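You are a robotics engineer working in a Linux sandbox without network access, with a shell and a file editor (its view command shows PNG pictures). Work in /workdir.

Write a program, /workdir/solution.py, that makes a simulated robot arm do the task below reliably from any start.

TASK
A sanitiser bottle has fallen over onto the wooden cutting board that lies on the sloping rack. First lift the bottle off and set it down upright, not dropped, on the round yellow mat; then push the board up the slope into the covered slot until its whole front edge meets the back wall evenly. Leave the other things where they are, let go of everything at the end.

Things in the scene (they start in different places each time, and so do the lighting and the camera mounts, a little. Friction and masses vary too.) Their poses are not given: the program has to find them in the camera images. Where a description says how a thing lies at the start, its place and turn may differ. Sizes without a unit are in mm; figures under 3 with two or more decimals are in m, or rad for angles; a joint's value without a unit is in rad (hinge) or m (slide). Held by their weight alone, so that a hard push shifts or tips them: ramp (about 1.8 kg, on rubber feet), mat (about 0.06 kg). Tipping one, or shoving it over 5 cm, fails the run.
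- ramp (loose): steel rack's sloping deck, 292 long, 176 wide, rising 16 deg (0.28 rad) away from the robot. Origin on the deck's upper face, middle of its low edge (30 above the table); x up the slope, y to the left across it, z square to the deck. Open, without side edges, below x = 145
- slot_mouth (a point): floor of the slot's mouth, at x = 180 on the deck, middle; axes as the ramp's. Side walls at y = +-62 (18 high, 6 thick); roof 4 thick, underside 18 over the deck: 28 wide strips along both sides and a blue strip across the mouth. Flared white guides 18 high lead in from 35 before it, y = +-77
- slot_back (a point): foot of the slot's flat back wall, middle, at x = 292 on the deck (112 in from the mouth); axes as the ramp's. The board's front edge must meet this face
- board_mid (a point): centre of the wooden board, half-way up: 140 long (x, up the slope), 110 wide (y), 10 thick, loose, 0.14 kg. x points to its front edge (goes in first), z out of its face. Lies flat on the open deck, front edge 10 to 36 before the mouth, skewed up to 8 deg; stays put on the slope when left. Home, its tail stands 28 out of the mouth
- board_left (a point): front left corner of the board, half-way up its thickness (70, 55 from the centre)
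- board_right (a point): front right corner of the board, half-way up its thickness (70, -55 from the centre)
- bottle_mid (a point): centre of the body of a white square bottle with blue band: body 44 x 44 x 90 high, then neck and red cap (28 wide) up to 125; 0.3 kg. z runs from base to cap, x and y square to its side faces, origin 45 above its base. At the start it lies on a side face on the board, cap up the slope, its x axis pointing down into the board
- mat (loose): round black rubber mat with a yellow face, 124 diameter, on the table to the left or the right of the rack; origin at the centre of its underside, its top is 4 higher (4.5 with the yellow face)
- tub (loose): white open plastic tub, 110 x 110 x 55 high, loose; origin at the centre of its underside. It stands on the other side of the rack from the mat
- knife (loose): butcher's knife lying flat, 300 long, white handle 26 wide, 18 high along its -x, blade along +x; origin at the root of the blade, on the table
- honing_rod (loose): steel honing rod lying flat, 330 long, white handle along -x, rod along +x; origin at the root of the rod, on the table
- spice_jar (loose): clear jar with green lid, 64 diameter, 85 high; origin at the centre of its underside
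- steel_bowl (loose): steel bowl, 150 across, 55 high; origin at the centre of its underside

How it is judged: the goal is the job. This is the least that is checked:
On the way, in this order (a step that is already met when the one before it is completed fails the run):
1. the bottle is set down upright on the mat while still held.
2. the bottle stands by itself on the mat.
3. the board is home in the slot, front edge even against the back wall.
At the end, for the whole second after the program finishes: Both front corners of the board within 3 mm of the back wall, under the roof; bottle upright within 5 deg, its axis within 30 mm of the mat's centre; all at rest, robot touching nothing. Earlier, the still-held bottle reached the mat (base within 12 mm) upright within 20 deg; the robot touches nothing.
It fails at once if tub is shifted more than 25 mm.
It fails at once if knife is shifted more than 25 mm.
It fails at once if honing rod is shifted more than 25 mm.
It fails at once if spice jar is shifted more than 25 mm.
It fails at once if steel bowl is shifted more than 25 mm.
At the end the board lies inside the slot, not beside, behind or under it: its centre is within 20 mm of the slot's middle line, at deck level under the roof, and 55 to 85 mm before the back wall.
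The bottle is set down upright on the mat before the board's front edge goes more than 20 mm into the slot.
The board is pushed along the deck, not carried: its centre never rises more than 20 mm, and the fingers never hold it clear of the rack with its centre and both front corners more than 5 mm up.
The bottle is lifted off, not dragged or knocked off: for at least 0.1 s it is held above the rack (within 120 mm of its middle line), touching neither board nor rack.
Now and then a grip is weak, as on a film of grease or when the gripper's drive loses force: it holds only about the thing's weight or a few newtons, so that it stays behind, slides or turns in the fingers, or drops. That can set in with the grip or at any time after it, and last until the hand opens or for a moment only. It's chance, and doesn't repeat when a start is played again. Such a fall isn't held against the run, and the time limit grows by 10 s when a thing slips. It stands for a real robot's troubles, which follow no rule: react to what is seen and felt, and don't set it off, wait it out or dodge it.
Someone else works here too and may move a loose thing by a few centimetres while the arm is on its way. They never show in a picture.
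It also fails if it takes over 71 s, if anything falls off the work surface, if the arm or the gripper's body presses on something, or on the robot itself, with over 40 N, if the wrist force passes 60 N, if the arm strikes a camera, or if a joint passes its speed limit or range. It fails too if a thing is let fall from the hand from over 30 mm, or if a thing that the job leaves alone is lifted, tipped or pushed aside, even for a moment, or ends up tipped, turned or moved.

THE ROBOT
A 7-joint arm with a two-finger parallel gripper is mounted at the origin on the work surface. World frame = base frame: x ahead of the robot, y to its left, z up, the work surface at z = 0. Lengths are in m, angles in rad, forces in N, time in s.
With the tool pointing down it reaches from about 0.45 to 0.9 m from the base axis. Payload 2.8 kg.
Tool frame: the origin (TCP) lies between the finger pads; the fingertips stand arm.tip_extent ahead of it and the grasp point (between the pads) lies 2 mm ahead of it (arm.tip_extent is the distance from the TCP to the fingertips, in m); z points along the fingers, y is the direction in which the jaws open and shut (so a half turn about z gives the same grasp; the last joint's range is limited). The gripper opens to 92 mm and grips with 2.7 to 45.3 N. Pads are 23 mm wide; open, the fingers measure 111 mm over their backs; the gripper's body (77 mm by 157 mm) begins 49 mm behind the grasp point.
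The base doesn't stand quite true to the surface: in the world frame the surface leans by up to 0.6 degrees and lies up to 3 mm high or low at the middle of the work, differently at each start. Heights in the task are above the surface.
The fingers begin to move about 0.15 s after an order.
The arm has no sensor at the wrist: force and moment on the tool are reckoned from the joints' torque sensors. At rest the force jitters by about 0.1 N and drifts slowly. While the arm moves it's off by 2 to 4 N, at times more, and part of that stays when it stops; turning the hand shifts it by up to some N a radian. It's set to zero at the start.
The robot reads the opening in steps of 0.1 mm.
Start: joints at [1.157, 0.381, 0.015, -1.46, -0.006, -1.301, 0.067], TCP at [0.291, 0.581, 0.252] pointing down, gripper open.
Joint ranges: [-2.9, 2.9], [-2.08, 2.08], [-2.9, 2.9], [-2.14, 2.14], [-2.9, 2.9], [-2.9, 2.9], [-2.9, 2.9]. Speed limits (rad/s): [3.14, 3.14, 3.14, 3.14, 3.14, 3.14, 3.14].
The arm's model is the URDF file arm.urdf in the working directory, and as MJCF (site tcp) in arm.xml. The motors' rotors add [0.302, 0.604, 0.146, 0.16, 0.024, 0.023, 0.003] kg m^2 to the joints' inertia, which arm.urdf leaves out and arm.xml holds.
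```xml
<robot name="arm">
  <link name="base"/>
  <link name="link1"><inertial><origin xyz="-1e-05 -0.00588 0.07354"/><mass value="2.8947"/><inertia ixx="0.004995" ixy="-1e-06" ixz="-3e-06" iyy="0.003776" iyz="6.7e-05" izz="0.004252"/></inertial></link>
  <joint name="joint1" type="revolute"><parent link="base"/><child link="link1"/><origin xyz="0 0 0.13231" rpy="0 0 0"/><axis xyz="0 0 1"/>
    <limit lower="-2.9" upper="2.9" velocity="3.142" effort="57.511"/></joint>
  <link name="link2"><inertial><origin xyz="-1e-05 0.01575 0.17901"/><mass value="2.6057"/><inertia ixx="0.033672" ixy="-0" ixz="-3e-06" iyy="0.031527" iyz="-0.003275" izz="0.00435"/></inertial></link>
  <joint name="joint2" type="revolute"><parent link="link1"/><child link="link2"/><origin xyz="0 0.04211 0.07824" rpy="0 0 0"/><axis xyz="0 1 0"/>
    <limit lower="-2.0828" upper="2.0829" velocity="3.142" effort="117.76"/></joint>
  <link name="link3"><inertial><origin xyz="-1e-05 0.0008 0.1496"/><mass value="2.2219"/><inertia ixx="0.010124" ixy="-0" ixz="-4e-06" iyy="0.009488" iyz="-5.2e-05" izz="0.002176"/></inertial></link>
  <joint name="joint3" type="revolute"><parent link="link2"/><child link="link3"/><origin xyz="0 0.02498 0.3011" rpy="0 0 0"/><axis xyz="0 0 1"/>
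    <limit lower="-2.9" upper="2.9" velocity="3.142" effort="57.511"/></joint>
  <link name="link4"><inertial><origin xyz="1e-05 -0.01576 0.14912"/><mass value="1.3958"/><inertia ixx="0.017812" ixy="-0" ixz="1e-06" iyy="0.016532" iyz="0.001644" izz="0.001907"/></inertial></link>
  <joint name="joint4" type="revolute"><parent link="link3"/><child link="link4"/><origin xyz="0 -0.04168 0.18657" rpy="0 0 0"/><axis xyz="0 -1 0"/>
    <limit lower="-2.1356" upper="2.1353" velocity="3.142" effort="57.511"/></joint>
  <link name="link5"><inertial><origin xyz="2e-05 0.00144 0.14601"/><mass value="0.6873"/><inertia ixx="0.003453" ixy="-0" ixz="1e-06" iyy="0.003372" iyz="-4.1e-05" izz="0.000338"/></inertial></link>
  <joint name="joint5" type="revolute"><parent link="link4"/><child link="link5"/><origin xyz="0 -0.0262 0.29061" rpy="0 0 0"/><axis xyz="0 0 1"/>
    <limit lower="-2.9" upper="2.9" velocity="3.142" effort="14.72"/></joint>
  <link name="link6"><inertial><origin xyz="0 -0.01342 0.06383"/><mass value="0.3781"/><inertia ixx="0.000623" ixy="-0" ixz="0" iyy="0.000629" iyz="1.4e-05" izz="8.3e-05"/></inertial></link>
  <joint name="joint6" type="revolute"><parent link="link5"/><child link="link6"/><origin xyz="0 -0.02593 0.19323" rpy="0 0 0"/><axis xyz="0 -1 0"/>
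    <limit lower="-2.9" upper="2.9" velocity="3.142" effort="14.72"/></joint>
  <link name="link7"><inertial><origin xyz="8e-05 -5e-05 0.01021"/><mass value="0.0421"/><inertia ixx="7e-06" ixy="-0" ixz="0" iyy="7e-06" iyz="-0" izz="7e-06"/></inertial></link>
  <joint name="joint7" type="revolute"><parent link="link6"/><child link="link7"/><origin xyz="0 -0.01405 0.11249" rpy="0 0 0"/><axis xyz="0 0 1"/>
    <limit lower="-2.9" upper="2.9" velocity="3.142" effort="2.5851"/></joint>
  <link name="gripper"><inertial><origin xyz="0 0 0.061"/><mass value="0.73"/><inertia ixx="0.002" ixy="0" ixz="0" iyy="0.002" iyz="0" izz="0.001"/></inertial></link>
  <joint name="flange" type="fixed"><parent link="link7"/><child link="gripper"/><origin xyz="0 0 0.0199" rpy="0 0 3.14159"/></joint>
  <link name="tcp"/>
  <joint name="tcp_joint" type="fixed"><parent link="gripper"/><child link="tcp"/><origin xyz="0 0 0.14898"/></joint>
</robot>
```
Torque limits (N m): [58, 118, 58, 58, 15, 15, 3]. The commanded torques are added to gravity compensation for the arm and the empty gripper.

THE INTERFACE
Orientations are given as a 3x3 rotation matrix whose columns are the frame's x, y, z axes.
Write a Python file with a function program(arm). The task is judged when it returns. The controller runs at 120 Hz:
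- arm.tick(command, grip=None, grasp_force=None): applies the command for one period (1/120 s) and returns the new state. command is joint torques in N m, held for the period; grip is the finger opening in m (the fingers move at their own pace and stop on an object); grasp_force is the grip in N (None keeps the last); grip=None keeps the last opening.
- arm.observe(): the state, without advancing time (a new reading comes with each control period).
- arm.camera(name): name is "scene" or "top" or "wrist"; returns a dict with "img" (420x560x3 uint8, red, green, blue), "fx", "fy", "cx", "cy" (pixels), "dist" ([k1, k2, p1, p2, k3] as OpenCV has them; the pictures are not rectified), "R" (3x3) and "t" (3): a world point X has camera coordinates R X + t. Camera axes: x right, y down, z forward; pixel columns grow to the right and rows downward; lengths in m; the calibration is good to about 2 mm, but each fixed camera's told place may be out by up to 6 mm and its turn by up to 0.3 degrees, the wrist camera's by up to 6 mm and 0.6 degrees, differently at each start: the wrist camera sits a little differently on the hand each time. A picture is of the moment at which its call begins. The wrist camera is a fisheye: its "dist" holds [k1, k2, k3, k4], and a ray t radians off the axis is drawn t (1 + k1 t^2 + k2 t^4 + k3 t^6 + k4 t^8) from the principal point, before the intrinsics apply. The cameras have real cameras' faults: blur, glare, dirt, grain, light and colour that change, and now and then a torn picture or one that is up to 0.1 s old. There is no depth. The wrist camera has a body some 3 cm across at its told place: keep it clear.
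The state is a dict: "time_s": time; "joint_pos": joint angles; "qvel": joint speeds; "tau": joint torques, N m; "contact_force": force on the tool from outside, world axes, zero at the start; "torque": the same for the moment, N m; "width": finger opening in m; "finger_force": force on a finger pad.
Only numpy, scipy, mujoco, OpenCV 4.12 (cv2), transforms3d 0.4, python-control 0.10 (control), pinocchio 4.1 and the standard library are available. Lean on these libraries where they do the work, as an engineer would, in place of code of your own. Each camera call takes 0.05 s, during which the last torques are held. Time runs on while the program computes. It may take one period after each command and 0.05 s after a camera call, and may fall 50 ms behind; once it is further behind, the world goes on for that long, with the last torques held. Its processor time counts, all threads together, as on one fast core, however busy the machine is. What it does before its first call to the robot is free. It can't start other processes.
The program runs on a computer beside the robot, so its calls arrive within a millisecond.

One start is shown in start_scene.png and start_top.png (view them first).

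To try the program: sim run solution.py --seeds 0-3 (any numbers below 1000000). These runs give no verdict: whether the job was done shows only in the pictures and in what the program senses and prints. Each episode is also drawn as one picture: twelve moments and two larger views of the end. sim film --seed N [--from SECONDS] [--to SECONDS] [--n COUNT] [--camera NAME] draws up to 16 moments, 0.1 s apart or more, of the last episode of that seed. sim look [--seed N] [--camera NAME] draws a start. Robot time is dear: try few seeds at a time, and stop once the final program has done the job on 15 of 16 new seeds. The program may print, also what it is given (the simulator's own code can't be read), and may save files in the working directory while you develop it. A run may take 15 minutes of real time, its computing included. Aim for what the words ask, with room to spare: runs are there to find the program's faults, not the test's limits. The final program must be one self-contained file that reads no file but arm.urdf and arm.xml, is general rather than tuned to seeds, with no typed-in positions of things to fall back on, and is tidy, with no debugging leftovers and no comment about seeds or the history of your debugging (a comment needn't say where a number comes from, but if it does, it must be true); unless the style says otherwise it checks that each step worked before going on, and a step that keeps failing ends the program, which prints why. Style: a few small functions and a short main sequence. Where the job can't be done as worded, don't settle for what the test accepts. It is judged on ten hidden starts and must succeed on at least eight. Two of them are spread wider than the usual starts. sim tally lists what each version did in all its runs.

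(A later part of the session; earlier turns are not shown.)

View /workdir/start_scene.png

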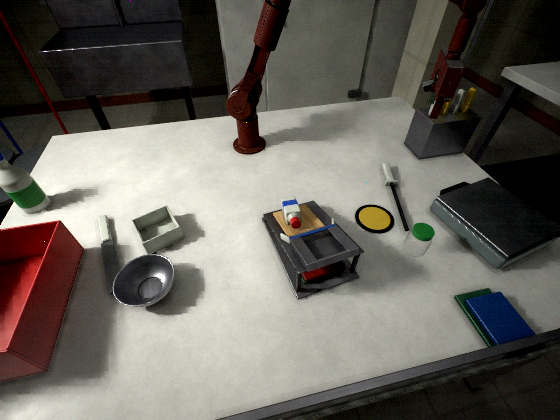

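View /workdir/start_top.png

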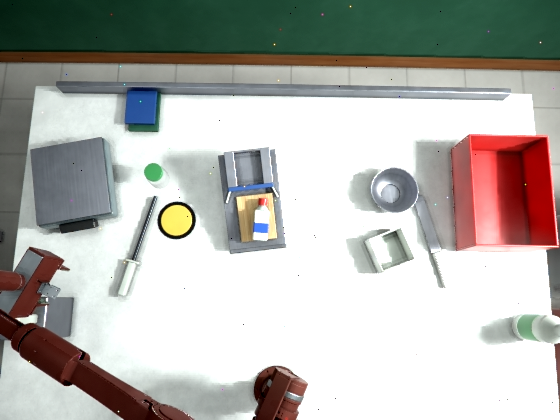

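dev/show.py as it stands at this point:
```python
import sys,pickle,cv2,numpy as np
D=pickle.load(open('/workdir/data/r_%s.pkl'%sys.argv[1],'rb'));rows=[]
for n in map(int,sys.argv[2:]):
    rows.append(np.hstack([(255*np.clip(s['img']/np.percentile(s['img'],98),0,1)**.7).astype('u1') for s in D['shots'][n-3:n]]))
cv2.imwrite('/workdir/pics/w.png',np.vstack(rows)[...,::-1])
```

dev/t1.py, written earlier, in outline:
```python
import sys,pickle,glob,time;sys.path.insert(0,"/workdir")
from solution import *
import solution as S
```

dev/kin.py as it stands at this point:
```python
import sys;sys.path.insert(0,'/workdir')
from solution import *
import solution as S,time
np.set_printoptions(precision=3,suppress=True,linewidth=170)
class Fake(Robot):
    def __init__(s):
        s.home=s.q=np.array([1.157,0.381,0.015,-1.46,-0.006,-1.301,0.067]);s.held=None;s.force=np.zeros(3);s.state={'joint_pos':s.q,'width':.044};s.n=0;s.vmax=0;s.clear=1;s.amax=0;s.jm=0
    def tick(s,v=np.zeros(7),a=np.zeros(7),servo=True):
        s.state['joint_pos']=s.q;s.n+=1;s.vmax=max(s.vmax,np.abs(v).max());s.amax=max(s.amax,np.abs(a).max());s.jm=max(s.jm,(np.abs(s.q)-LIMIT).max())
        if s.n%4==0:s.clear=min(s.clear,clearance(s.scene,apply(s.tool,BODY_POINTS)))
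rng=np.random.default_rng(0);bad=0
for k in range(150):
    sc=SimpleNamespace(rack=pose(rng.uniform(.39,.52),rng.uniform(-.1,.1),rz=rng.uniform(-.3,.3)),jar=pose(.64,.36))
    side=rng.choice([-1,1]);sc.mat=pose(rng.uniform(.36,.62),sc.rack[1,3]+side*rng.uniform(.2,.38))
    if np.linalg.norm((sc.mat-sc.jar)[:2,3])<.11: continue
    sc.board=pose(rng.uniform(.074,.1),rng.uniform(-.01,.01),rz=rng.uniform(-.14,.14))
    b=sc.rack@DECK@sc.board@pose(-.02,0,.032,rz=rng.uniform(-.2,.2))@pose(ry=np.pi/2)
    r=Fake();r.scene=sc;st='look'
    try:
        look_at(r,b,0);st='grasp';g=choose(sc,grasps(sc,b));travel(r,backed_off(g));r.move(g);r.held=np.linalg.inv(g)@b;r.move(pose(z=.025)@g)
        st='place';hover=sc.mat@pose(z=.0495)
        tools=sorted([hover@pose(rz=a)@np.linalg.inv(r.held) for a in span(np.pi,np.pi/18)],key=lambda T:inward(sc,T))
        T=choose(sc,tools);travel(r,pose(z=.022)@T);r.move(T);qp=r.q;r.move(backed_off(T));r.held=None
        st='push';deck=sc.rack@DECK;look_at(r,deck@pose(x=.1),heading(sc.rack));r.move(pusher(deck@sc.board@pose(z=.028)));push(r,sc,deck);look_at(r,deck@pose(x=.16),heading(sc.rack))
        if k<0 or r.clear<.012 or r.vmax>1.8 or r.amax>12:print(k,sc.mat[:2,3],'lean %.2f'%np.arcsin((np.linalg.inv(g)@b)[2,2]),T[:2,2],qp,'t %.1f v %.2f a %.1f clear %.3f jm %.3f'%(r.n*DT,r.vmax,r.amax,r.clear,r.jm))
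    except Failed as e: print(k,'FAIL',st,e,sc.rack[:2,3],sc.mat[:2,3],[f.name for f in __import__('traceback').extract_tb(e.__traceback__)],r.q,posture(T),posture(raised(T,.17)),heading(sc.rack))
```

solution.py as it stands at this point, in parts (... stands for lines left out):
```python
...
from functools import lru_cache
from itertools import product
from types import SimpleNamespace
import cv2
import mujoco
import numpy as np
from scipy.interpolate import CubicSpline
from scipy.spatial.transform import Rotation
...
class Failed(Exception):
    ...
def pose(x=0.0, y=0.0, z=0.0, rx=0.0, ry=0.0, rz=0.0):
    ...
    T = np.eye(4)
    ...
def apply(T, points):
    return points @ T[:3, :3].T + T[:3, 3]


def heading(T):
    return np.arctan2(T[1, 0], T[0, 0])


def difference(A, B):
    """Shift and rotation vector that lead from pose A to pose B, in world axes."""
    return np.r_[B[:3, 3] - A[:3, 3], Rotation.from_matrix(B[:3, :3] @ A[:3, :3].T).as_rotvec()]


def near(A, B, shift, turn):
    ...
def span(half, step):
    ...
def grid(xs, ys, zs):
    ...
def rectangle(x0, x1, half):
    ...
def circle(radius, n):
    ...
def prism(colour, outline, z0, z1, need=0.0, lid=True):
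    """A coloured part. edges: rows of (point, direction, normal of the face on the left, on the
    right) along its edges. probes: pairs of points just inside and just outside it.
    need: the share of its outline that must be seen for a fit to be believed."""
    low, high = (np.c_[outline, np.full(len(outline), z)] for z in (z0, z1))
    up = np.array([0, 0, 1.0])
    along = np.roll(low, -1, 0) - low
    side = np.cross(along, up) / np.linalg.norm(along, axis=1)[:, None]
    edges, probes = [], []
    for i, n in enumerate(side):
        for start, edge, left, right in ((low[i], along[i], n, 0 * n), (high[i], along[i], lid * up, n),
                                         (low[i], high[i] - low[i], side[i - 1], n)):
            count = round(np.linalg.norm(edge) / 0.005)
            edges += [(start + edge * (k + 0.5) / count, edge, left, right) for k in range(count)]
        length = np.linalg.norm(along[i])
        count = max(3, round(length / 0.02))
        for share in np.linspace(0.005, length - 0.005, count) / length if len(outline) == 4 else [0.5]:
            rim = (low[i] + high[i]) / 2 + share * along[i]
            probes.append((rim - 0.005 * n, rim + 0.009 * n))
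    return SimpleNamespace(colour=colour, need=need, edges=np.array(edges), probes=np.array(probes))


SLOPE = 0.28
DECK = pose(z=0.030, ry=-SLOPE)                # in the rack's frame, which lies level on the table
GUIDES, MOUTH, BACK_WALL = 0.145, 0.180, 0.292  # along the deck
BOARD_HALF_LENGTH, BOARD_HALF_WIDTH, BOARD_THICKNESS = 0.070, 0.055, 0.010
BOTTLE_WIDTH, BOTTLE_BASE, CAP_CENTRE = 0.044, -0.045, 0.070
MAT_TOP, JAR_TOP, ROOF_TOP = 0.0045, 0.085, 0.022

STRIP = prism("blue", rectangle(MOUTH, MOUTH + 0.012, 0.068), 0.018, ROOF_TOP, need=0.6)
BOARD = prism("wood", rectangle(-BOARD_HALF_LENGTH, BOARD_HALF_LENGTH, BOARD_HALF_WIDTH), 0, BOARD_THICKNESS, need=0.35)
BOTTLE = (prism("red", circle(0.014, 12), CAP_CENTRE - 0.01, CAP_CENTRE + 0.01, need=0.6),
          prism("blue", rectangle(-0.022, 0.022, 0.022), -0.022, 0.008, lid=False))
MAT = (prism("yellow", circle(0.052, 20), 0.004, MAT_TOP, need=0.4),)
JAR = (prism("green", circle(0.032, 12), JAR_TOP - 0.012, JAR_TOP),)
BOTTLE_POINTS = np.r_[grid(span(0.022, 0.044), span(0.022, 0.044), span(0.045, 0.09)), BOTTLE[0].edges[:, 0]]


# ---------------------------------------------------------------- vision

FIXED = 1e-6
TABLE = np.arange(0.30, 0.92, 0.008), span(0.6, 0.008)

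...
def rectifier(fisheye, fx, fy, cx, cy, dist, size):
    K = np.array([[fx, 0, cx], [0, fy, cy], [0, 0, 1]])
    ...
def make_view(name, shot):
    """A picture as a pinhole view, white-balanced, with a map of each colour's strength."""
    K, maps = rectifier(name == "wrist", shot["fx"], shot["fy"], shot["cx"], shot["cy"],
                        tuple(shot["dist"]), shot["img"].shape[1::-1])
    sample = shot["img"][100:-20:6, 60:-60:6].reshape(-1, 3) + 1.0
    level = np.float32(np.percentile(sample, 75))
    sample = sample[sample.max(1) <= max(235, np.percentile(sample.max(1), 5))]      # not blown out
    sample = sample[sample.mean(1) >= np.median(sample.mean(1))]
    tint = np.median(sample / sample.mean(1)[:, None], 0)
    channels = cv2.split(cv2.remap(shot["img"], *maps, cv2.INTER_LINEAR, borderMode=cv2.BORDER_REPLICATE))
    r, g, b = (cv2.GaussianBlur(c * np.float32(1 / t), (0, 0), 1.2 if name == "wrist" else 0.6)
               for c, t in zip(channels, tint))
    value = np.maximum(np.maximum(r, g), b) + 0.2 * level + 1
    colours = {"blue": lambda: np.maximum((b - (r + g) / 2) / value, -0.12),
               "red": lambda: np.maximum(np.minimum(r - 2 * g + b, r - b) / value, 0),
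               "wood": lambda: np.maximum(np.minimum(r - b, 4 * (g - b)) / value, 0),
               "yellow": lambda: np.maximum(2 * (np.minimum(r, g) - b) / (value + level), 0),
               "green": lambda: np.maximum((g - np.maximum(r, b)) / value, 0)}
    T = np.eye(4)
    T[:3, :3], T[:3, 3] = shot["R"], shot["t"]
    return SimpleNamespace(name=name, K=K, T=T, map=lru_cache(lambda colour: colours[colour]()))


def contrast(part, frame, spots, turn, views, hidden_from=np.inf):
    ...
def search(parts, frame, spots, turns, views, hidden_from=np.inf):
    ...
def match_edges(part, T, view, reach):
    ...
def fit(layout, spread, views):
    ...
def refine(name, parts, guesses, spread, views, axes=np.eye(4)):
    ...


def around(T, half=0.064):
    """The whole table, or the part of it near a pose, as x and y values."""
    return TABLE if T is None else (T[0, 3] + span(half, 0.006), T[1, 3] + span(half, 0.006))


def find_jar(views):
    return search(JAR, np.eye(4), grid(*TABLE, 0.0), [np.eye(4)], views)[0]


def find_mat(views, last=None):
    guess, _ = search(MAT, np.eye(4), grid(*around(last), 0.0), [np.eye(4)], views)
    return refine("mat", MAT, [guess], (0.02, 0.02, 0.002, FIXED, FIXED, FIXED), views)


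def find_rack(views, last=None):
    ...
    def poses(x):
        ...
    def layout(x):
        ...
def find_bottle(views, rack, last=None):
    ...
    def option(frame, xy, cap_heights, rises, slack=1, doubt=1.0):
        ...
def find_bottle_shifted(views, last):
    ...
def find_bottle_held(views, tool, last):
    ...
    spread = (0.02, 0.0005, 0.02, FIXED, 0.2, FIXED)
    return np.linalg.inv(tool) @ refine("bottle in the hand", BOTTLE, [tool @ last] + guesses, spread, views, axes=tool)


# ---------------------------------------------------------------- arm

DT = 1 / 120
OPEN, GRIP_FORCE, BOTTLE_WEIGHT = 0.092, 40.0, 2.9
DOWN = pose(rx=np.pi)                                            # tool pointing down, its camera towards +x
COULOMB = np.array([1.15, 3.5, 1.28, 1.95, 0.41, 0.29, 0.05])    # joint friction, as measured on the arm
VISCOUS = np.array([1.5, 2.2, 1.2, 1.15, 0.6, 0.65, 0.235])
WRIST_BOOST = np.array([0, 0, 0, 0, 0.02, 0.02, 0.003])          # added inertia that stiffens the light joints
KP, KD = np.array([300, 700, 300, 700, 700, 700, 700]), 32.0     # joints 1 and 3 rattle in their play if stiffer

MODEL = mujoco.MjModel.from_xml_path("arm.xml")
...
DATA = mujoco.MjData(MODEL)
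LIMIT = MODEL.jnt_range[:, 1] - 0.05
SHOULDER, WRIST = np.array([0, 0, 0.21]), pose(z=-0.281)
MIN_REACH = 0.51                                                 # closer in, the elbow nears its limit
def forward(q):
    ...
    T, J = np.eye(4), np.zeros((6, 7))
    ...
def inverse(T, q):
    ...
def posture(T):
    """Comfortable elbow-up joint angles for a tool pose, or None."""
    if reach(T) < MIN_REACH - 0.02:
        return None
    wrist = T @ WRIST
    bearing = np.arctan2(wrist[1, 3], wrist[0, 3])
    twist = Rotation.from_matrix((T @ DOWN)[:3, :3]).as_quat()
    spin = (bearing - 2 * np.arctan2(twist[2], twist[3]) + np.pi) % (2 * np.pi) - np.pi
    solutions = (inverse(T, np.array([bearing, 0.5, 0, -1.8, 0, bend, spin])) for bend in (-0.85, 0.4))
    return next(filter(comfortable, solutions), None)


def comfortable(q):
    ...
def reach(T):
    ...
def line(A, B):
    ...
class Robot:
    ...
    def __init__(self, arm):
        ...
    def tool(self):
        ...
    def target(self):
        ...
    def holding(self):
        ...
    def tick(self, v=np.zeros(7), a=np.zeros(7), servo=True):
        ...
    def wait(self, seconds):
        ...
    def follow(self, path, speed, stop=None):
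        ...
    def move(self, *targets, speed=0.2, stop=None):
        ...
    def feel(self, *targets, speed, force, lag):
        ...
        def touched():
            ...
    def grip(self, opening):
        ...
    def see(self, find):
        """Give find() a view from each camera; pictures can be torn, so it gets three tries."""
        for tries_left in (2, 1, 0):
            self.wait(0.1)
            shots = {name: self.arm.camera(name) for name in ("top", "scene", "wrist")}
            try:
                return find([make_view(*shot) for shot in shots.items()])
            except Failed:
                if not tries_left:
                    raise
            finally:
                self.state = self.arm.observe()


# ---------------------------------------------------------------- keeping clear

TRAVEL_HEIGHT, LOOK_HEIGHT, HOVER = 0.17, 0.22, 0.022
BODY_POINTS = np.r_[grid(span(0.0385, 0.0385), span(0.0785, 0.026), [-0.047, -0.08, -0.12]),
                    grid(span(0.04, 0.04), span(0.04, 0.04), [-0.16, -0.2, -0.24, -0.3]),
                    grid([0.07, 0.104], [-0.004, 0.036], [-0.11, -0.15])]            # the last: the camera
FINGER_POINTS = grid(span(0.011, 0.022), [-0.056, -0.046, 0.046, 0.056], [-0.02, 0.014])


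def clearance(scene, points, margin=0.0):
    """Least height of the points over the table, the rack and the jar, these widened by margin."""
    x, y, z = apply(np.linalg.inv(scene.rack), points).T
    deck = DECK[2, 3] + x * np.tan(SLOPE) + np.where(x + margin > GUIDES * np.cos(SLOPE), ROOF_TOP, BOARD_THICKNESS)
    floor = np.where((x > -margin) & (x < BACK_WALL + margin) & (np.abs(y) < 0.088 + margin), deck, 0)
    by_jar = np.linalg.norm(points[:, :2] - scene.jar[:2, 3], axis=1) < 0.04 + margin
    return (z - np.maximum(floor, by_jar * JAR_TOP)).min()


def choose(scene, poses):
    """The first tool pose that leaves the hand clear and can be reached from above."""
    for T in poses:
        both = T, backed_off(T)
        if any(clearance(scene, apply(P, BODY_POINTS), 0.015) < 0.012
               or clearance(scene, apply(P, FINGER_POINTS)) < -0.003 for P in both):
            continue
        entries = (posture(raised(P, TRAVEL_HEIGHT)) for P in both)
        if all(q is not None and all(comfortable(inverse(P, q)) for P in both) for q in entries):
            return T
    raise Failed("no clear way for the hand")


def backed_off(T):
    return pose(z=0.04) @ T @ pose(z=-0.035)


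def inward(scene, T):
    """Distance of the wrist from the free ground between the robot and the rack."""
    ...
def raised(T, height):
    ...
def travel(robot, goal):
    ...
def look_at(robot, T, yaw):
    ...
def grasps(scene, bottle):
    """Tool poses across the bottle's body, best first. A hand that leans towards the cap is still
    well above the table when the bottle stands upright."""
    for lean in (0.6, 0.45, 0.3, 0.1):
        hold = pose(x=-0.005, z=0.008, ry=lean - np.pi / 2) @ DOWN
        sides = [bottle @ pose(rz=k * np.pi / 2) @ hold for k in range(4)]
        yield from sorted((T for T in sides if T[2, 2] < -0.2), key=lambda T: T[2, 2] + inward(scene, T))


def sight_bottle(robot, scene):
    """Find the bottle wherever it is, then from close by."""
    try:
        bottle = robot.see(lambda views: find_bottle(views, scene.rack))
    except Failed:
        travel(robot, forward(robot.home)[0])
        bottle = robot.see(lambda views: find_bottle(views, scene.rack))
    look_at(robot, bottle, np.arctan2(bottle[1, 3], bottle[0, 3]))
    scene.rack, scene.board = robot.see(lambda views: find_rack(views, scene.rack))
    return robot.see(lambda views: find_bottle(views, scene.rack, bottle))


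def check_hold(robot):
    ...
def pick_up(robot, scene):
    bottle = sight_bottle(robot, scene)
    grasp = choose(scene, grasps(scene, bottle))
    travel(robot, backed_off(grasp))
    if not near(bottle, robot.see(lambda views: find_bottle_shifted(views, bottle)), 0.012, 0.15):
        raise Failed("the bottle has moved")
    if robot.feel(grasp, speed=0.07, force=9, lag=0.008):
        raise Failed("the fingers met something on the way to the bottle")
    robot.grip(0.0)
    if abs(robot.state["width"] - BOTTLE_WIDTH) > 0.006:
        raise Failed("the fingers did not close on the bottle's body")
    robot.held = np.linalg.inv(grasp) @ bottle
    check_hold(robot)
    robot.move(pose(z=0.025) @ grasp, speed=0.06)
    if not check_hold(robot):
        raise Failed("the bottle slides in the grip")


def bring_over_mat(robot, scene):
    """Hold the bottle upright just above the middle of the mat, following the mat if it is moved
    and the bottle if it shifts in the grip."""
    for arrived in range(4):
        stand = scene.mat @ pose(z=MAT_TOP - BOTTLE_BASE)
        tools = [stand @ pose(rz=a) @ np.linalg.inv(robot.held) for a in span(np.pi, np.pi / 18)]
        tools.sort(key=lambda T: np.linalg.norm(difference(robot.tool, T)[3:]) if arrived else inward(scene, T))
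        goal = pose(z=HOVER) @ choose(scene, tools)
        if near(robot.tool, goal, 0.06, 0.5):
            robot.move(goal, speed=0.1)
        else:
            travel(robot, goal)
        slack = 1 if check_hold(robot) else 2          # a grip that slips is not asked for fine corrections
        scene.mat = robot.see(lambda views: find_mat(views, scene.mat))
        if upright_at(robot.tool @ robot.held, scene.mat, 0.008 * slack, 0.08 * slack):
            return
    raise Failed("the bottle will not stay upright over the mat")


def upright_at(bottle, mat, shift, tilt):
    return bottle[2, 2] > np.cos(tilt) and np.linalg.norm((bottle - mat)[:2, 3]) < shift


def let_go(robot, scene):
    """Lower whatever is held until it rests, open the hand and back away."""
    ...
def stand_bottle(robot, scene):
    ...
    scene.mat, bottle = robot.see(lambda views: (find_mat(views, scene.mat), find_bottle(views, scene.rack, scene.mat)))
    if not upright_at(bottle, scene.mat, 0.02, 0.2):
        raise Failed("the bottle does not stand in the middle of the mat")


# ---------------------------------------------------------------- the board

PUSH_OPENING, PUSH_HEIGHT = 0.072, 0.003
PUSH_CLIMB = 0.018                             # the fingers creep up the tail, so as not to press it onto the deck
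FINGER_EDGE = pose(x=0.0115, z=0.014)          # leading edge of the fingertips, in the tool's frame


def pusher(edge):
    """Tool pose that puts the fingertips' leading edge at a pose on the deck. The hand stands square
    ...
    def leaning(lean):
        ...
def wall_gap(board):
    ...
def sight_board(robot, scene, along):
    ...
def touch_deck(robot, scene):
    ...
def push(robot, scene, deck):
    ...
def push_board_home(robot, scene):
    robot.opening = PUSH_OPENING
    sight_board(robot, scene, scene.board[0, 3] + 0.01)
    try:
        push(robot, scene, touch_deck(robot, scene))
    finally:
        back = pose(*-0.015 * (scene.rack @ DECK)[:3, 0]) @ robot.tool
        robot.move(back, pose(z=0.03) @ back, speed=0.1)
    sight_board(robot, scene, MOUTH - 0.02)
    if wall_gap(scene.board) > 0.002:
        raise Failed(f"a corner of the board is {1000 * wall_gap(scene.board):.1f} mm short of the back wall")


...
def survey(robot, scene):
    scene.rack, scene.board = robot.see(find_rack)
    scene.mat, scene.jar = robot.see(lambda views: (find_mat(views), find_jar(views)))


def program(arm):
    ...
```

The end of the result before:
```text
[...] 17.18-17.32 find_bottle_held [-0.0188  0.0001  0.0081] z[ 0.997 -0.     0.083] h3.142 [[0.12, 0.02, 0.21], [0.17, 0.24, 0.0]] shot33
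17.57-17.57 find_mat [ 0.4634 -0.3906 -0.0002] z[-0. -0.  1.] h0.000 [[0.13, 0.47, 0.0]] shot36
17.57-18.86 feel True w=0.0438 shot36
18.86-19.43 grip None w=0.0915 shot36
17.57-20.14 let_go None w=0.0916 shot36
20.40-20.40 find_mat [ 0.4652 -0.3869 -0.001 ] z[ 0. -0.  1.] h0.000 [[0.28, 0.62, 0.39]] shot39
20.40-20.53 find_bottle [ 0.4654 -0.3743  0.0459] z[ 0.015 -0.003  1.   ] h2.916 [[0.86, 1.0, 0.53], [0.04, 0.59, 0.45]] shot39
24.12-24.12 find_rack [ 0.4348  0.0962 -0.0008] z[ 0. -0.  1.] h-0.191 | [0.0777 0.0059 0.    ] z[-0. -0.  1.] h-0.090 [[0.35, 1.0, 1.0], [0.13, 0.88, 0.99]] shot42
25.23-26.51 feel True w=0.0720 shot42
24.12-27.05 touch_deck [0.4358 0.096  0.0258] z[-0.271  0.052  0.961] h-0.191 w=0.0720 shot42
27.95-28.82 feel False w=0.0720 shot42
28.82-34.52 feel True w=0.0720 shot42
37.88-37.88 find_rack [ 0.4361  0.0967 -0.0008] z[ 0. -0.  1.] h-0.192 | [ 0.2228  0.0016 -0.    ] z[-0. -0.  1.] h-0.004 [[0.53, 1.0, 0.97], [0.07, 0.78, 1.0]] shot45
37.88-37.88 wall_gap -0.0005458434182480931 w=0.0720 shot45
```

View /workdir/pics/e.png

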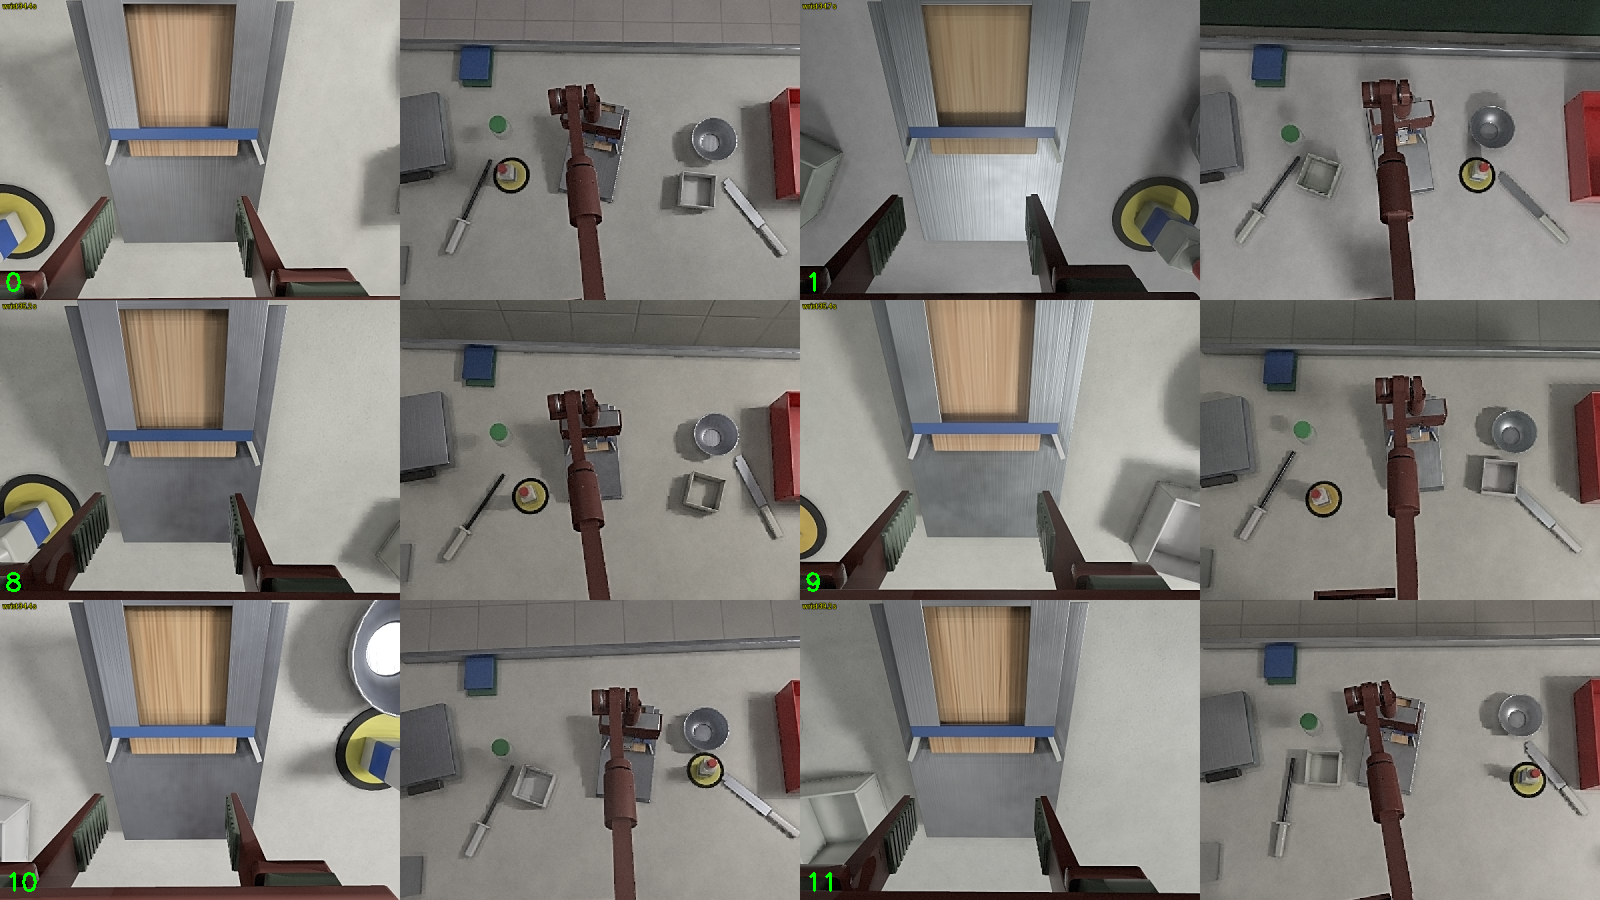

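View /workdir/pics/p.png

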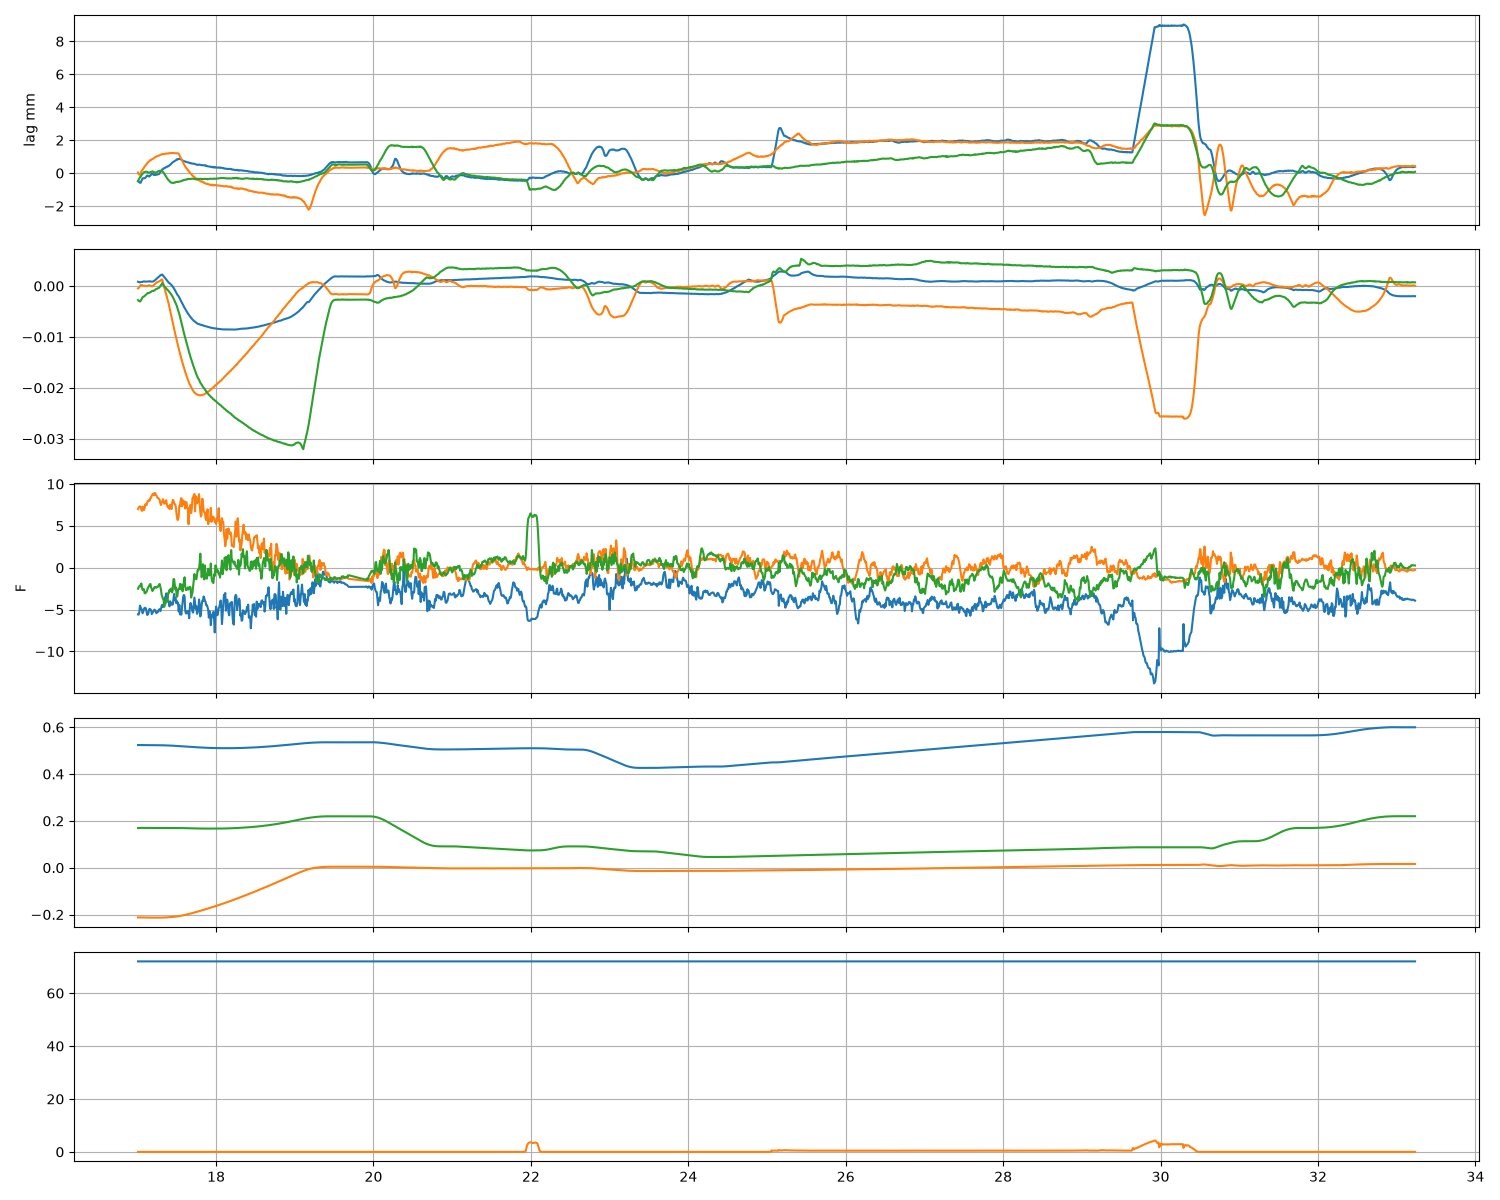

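```bash
cd /workdir; python dev/show.py 51700 24 27 33; sim film --seed 11 --from 9 --to 20.5 --n 16
```

View /workdir/pics/w.png

```text
picture: /workdir/pics/part_0_11.png
```

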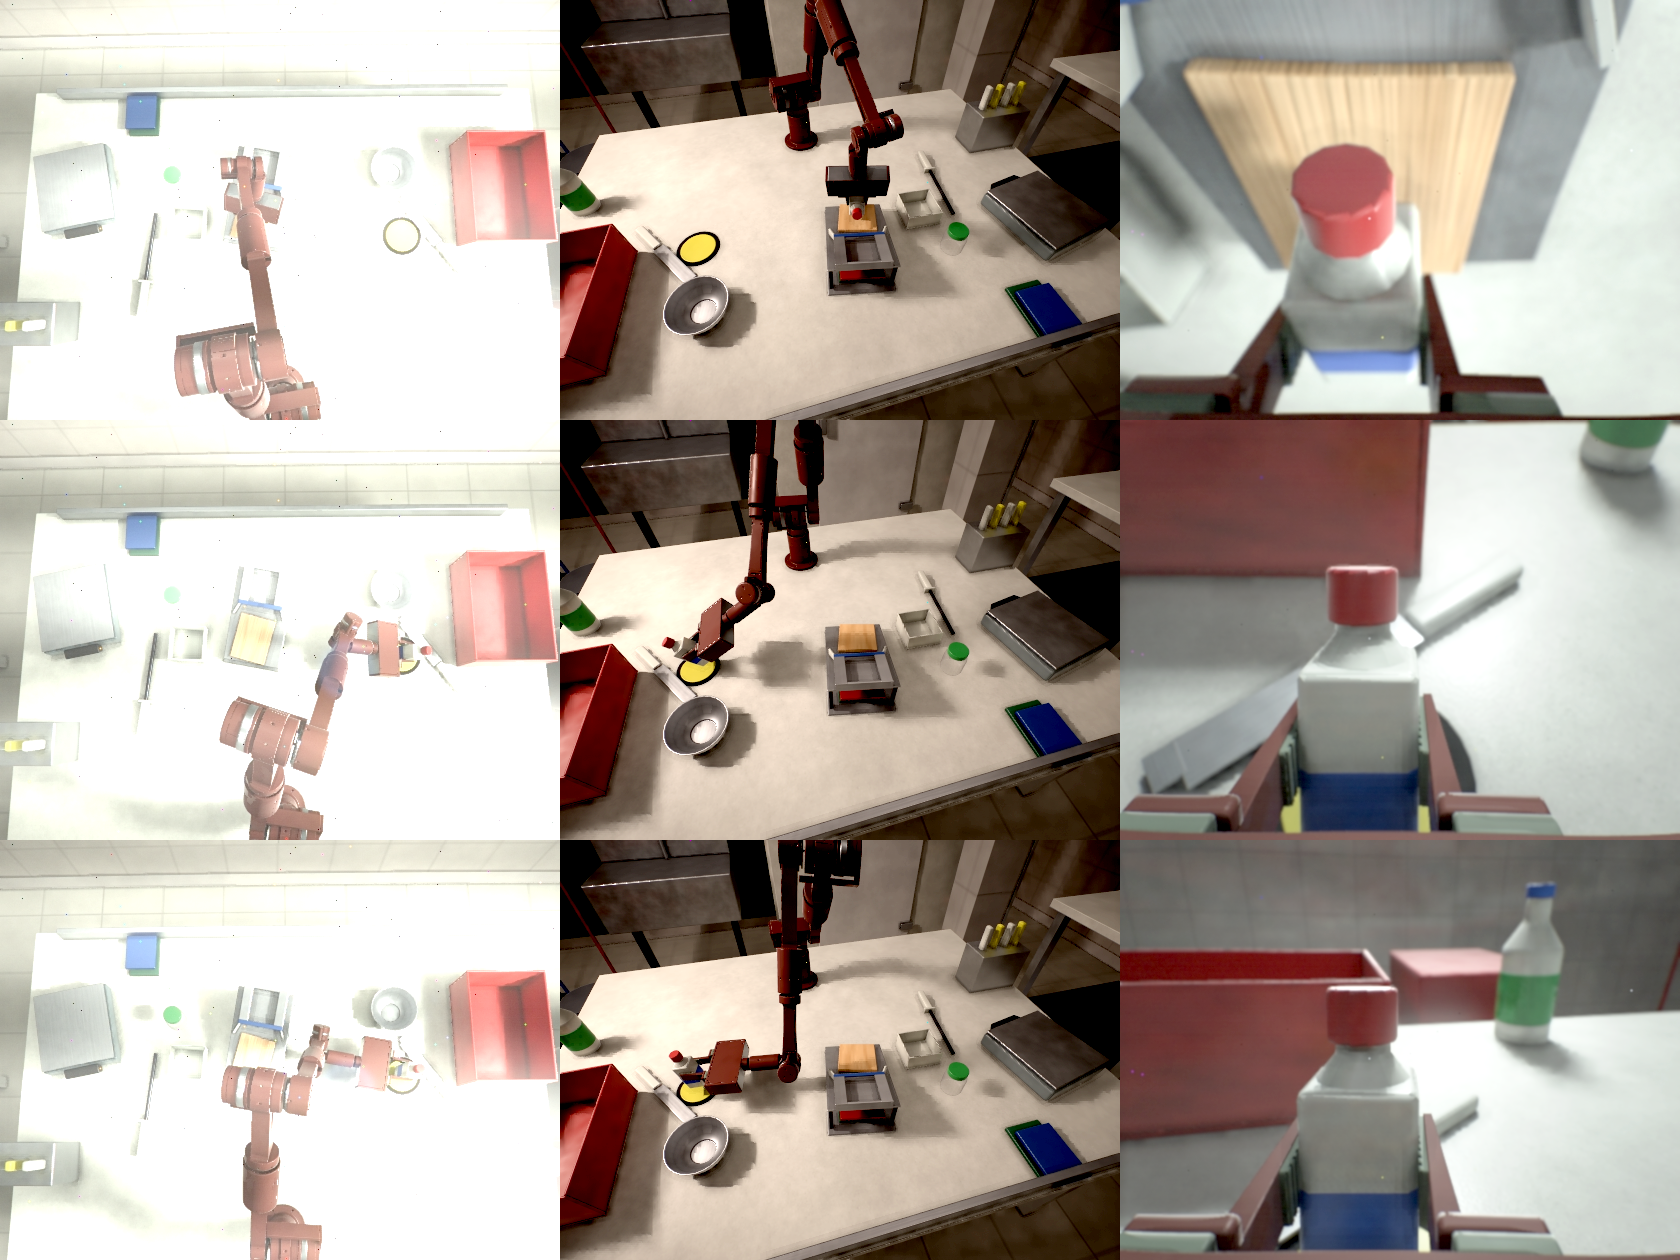

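```bash
cd /workdir; python - <<'E'
s=open('solution.py').read()
def rep(a,b):
    global s
    assert a in s,a
    s=s.replace(a,b)
rep("MAT_TOP, JAR_TOP, ROOF_TOP = 0.0045, 0.085, 0.022","MAT_TOP, JAR_TOP, BOWL_TOP, ROOF_TOP = 0.0045, 0.085, 0.055, 0.022")
rep("MAT_TOP, need=0.4)","MAT_TOP, need=0.3)")
rep('''JAR = (prism("green", circle(0.032, 12), JAR_TOP - 0.012, JAR_TOP),)
''','''JAR = (prism("green", circle(0.032, 12), JAR_TOP - 0.012, JAR_TOP),)
BOWL = (prism("edge", circle(0.08, 24), BOWL_TOP, BOWL_TOP),)     # sized so that the inner probes lie on the rim
''')
rep('''               "green": lambda: np.maximum((g - np.maximum(r, b)) / value, 0)}''','''               "green": lambda: np.maximum((g - np.maximum(r, b)) / value, 0),
               "edge": lambda: np.minimum(cv2.morphologyEx(g, cv2.MORPH_GRADIENT, np.ones((3, 3))) / value, 0.15)}''')
rep('''def find_jar(views):
    return search(JAR, np.eye(4), grid(*TABLE, 0.0), [np.eye(4)], views)[0]
''','''def find_obstacles(views):
    """The things that stand tall enough to meet the hand, as (centre, radius, height)."""
    return [(search(parts, np.eye(4), grid(*TABLE, 0.0), [np.eye(4)], views)[0][:2, 3], radius, height)
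            for parts, radius, height in ((JAR, 0.04, JAR_TOP), (BOWL, 0.08, BOWL_TOP))]
''')
rep("scene.mat, scene.jar = robot.see(lambda views: (find_mat(views), find_jar(views)))","scene.mat, scene.obstacles = robot.see(lambda views: (find_mat(views), find_obstacles(views)))")
rep('''the rack and the jar, these widened''','''the rack and the obstacles, these widened''')
rep('''    by_jar = np.linalg.norm(points[:, :2] - scene.jar[:2, 3], axis=1) < 0.04 + margin
    return (z - np.maximum(floor, by_jar * JAR_TOP)).min()
''','''    for centre, radius, height in scene.obstacles:
        floor = np.maximum(floor, height * (np.linalg.norm(points[:, :2] - centre, axis=1) < radius + margin))
    return (z - floor).min()
''')
a=s.index('def choose(');b=s.index('def backed_off')
s=s[:a]+'''def is_clear(scene, T):
    """The hand is off everything, over anything that lies flat, and not out towards the table's cluttered ends."""
    body = apply(T, BODY_POINTS)
    return (clearance(scene, body, 0.015) > 0.008 and body[:, 2].min() > FLAT_THINGS
            and clearance(scene, apply(T, FINGER_POINTS)) > -0.003
            and abs((T @ WRIST)[1, 3]) < max(0.45, abs(T[1, 3]) + 0.05))


def choose(scene, poses):
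    """The first tool pose that leaves the hand clear and can be reached from above, or None."""
    for T in poses:
        both = T, backed_off(T)
        entries = (posture(raised(P, TRAVEL_HEIGHT)) for P in both)
        if (all(is_clear(scene, P) for P in both)
                and all(q is not None and all(comfortable(inverse(P, q)) for P in both) for q in entries)):
            return T
    return None


'''+s[b:]
rep("TRAVEL_HEIGHT, LOOK_HEIGHT, HOVER = 0.17, 0.22, 0.022","TRAVEL_HEIGHT, LOOK_HEIGHT, HOVER = 0.17, 0.22, 0.022\nFLAT_THINGS = 0.033                            # clears the handles of the knife and the honing rod")
rep("pose(x=-0.005, z=0.008, ry","pose(x=-0.003, z=0.014, ry")
rep('''    well above the table when the bottle stands upright."""''','''    well above the table when the bottle stands upright, and a bottle held above its middle
    tends to hang upright should it pivot."""''')
rep('''    grasp = choose(scene, grasps(scene, bottle))
''','''    grasp = choose(scene, grasps(scene, bottle))
    if grasp is None:
        raise Failed("there is no clear way to grasp the bottle")
''')
rep('''        goal = pose(z=HOVER) @ choose(scene, tools)
''','''        goal = choose(scene, tools)
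        if goal is None:
            lay_over_mat(robot, scene)
            raise Failed("the bottle cannot be stood up from this grip")
        goal = pose(z=HOVER) @ goal
''')
rep('''def upright_at(''','''def lay_over_mat(robot, scene):
    """Hold the bottle level just above the mat, cap away from the robot, where it is easy to grasp anew."""
    rest = scene.mat @ pose(z=MAT_TOP + BOTTLE_WIDTH / 2, rz=bearing(scene.mat))
    tools = [rest @ pose(rz=a) @ pose(x=-0.015, ry=np.pi / 2) @ pose(rz=k * np.pi / 2) @ np.linalg.inv(robot.held)
             for a, k in product((0, 0.5, -0.5, 1, -1, 1.5, -1.5), range(4))]
    goal = choose(scene, tools)
    if goal is not None:
        travel(robot, pose(z=HOVER) @ goal)


def upright_at(''')
rep('''def difference(A''','''def bearing(T):
    return np.arctan2(T[1, 3], T[0, 3])


def difference(A''')
rep("np.arctan2(bottle[1, 3], bottle[0, 3])","bearing(bottle)")
rep('''    wrist = T @ WRIST
    bearing = np.arctan2(wrist[1, 3], wrist[0, 3])
''','''    base = bearing(T @ WRIST)
''')
rep("(bearing - 2 *","(base - 2 *");rep("np.array([bearing, 0.5","np.array([base, 0.5")
open('solution.py','w').write(s)
E
cat > dev/t8.py <<'E'
from t1 import *
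ims=[]
for f in sorted(glob.glob('data/r_*.pkl'))[:20]:
    sh=pickle.load(open(f,'rb'))['shots'][3:6];vs=[make_view(s['name'],s) for s in sh];im=sh[0]['img'].copy()
    for c,r,h in find_obstacles(vs):
        p=apply(vs[0].T,np.c_[circle(r,30)+c,np.full(30,h)])@vs[0].K.T
        cv2.polylines(im,[(p[:,:2]/p[:,2:]).astype('i4')],True,(255,0,255))
    ims.append(im[100:320,80:480])
while len(ims)%4: ims.append(ims[0]*0)
cv2.imwrite('pics/w.png',np.vstack([np.hstack(ims[i:i+4]) for i in range(0,len(ims),4)])[...,::-1])
E
python dev/t8.py
python - <<'E'
s=open('/workdir/dev/kin.py').read()
s=s.replace("jar=pose(.64,.36))","jar=pose(.64,.36));bowl=np.array([rng.uniform(.62,.7),rng.uniform(-.45,-.28)]);sc.obstacles=[(sc.jar[:2,3],.04,.085),(bowl,.08,.055)]")
s=s.replace("<.11: continue","<.11 or np.linalg.norm(sc.mat[:2,3]-bowl)<.14: continue")
s=s.replace("T=choose(sc,tools);","T=choose(sc,tools)\n        if T is None: print(k,'none',sc.rack[:2,3],heading(sc.rack),sc.mat[:2,3],bowl);continue\n        ")
open('/workdir/dev/kin.py','w').write(s)
E
python dev/kin.py
```

View /workdir/pics/w.png

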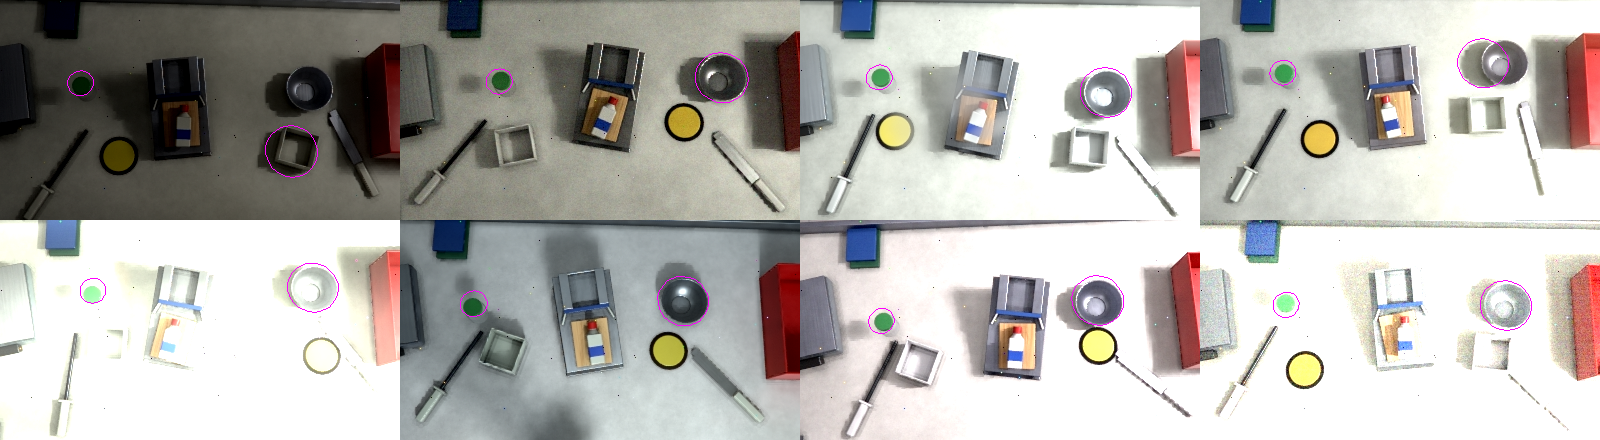

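```bash
cd /workdir; python - <<'E'
s=open('solution.py').read()
def rep(a,b):
    global s
    assert a in s,a
    s=s.replace(a,b)
rep('''"edge": lambda: np.minimum(cv2.morphologyEx(g, cv2.MORPH_GRADIENT, np.ones((3, 3))) / value, 0.15)}''','''"edge": lambda: np.minimum(cv2.morphologyEx(g, cv2.MORPH_GRADIENT, np.ones((3, 3))) / value, 0.3)}''')
a=s.index('def find_obstacles');b=s.index('def find_mat')
s=s[:a]+'''def find_obstacles(views, mat):
    """The things that stand tall enough to meet the hand, as (centre, radius, height)."""
    found, spots = [], grid(TABLE[0], TABLE[1], 0.0)
    for parts, radius, height in ((JAR, 0.036, JAR_TOP), (BOWL, 0.075, BOWL_TOP)):
        beside_mat = spots[np.linalg.norm(spots - mat[:3, 3], axis=1) > radius + 0.05]
        nudges = [pose(*shift) for shift in grid(span(0.004, 0.004), span(0.004, 0.004), 0.0)]
        found.append((search(parts, np.eye(4), beside_mat, nudges, views)[0][:2, 3], radius, height))
    return found


'''+s[b:]
rep("grid(TABLE[0], TABLE[1], 0.0)","grid(*TABLE, 0.0)")
rep("    scene.mat, scene.obstacles = robot.see(lambda views: (find_mat(views), find_obstacles(views)))","    scene.mat = robot.see(find_mat)\n    scene.obstacles = robot.see(lambda views: find_obstacles(views, scene.mat))")
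rep("OPEN, GRIP_FORCE, BOTTLE_WEIGHT = 0.092,","OPEN, GRIP_FORCE, BOTTLE_WEIGHT = 0.074,")
rep("[-0.056, -0.046, 0.046, 0.056]","[-0.047, -0.037, 0.037, 0.047]")
rep("PUSH_OPENING, PUSH_HEIGHT = 0.072, 0.003","PUSH_HEIGHT = 0.003")
rep("    robot.opening = PUSH_OPENING\n","")
rep("bottle)), 0.012, 0.15)","bottle)), 0.008, 0.15)")
rep("scene.mat = robot.see(find_mat)","scene.mat = robot.see(find_mat)")
open('solution.py','w').write(s)
E
sed -i 's/find_obstacles(vs)/find_obstacles(vs,find_mat(vs))/' dev/t8.py; python dev/t8.py
```

View /workdir/pics/w.png

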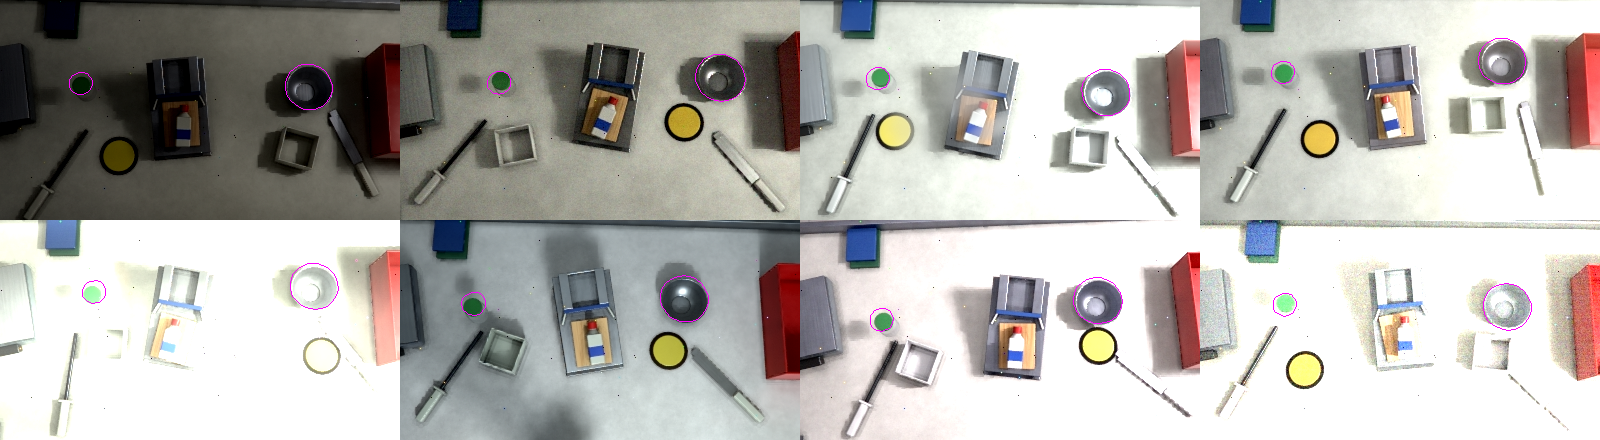

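```bash
cd /workdir; sed -i 's/LOOK_HEIGHT, HOVER = 0.17, 0.22/LOOK_HEIGHT, HOVER = 0.18, 0.22/' solution.py; python dev/kin.py
cat > dev/drop.py <<'E'
exec(open('/workdir/dev/wrap.py').read())
_H={}
def HOOK(r,u,g,f):
    t=r.state['time_s']
    if 'at' not in _H and r.held is not None: _H['at']=t+1.3+(r.tool[0,3]*1e4%1)*3.6;print('drop at',_H['at'])
    if 'at' in _H and 0<t-_H['at']<0.3: g=0.05
    return u,g,f
E
sim run dev/drop.py --seeds 20-23
```

```text
seed 20: ran (26.31 s, 1.25 s of it while the program computed)
  peaks (forces smoothed over 0.04 s; joint_speed as a share of its limit): {'wrist_N': 4.39, 'joint_speed': 0.49}; upsets: ['mat was moved 26 mm at 1.7 s']
  printed:
    drop at 12.058914440641221
    stand_bottle: the bottle slipped out of the hand
    stand_bottle: there is no clear way to grasp the bottle
    stand_bottle: there is no clear way to grasp the bottle
    stand_bottle: there is no clear way to grasp the bottle
    Stopping: stand_bottle keeps failing.
    tag 15295
seed 21: ran (45.97 s, 1.06 s of it while the program computed)
  peaks (forces smoothed over 0.04 s; joint_speed as a share of its limit): {'wrist_N': 10.61, 'joint_speed': 0.47}
  printed:
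    drop at 12.177283745924434
    stand_bottle: the bottle slipped out of the hand
    The bottle stands on the mat and the board is home.
    tag 84210
seed 22: ran (44.28 s, 1.03 s of it while the program computed)
  peaks (forces smoothed over 0.04 s; joint_speed as a share of its limit): {'wrist_N': 11.11, 'joint_speed': 0.49}
  printed:
    drop at 11.169185015144105
    stand_bottle: the bottle slides in the grip
    The bottle stands on the mat and the board is home.
    tag 18196
seed 23: ran (52.43 s, 1.32 s of it while the program computed)
  peaks (forces smoothed over 0.04 s; joint_speed as a share of its limit): {'wrist_N': 11.55, 'joint_speed': 0.65}; upsets: ['mat was moved 27 mm at 11.6 s']
  printed:
    drop at 11.087298881880034
    stand_bottle: the bottle slipped out of the hand
    The bottle stands on the mat and the board is home.
    tag 49788
seed 20 drawn, picture: /workdir/pics/film_17_20.png
seed 21 drawn, picture: /workdir/pics/film_17_21.png
seed 22 drawn, picture: /workdir/pics/film_17_22.png
seed 23 drawn, picture: /workdir/pics/film_17_23.png
4 run
```

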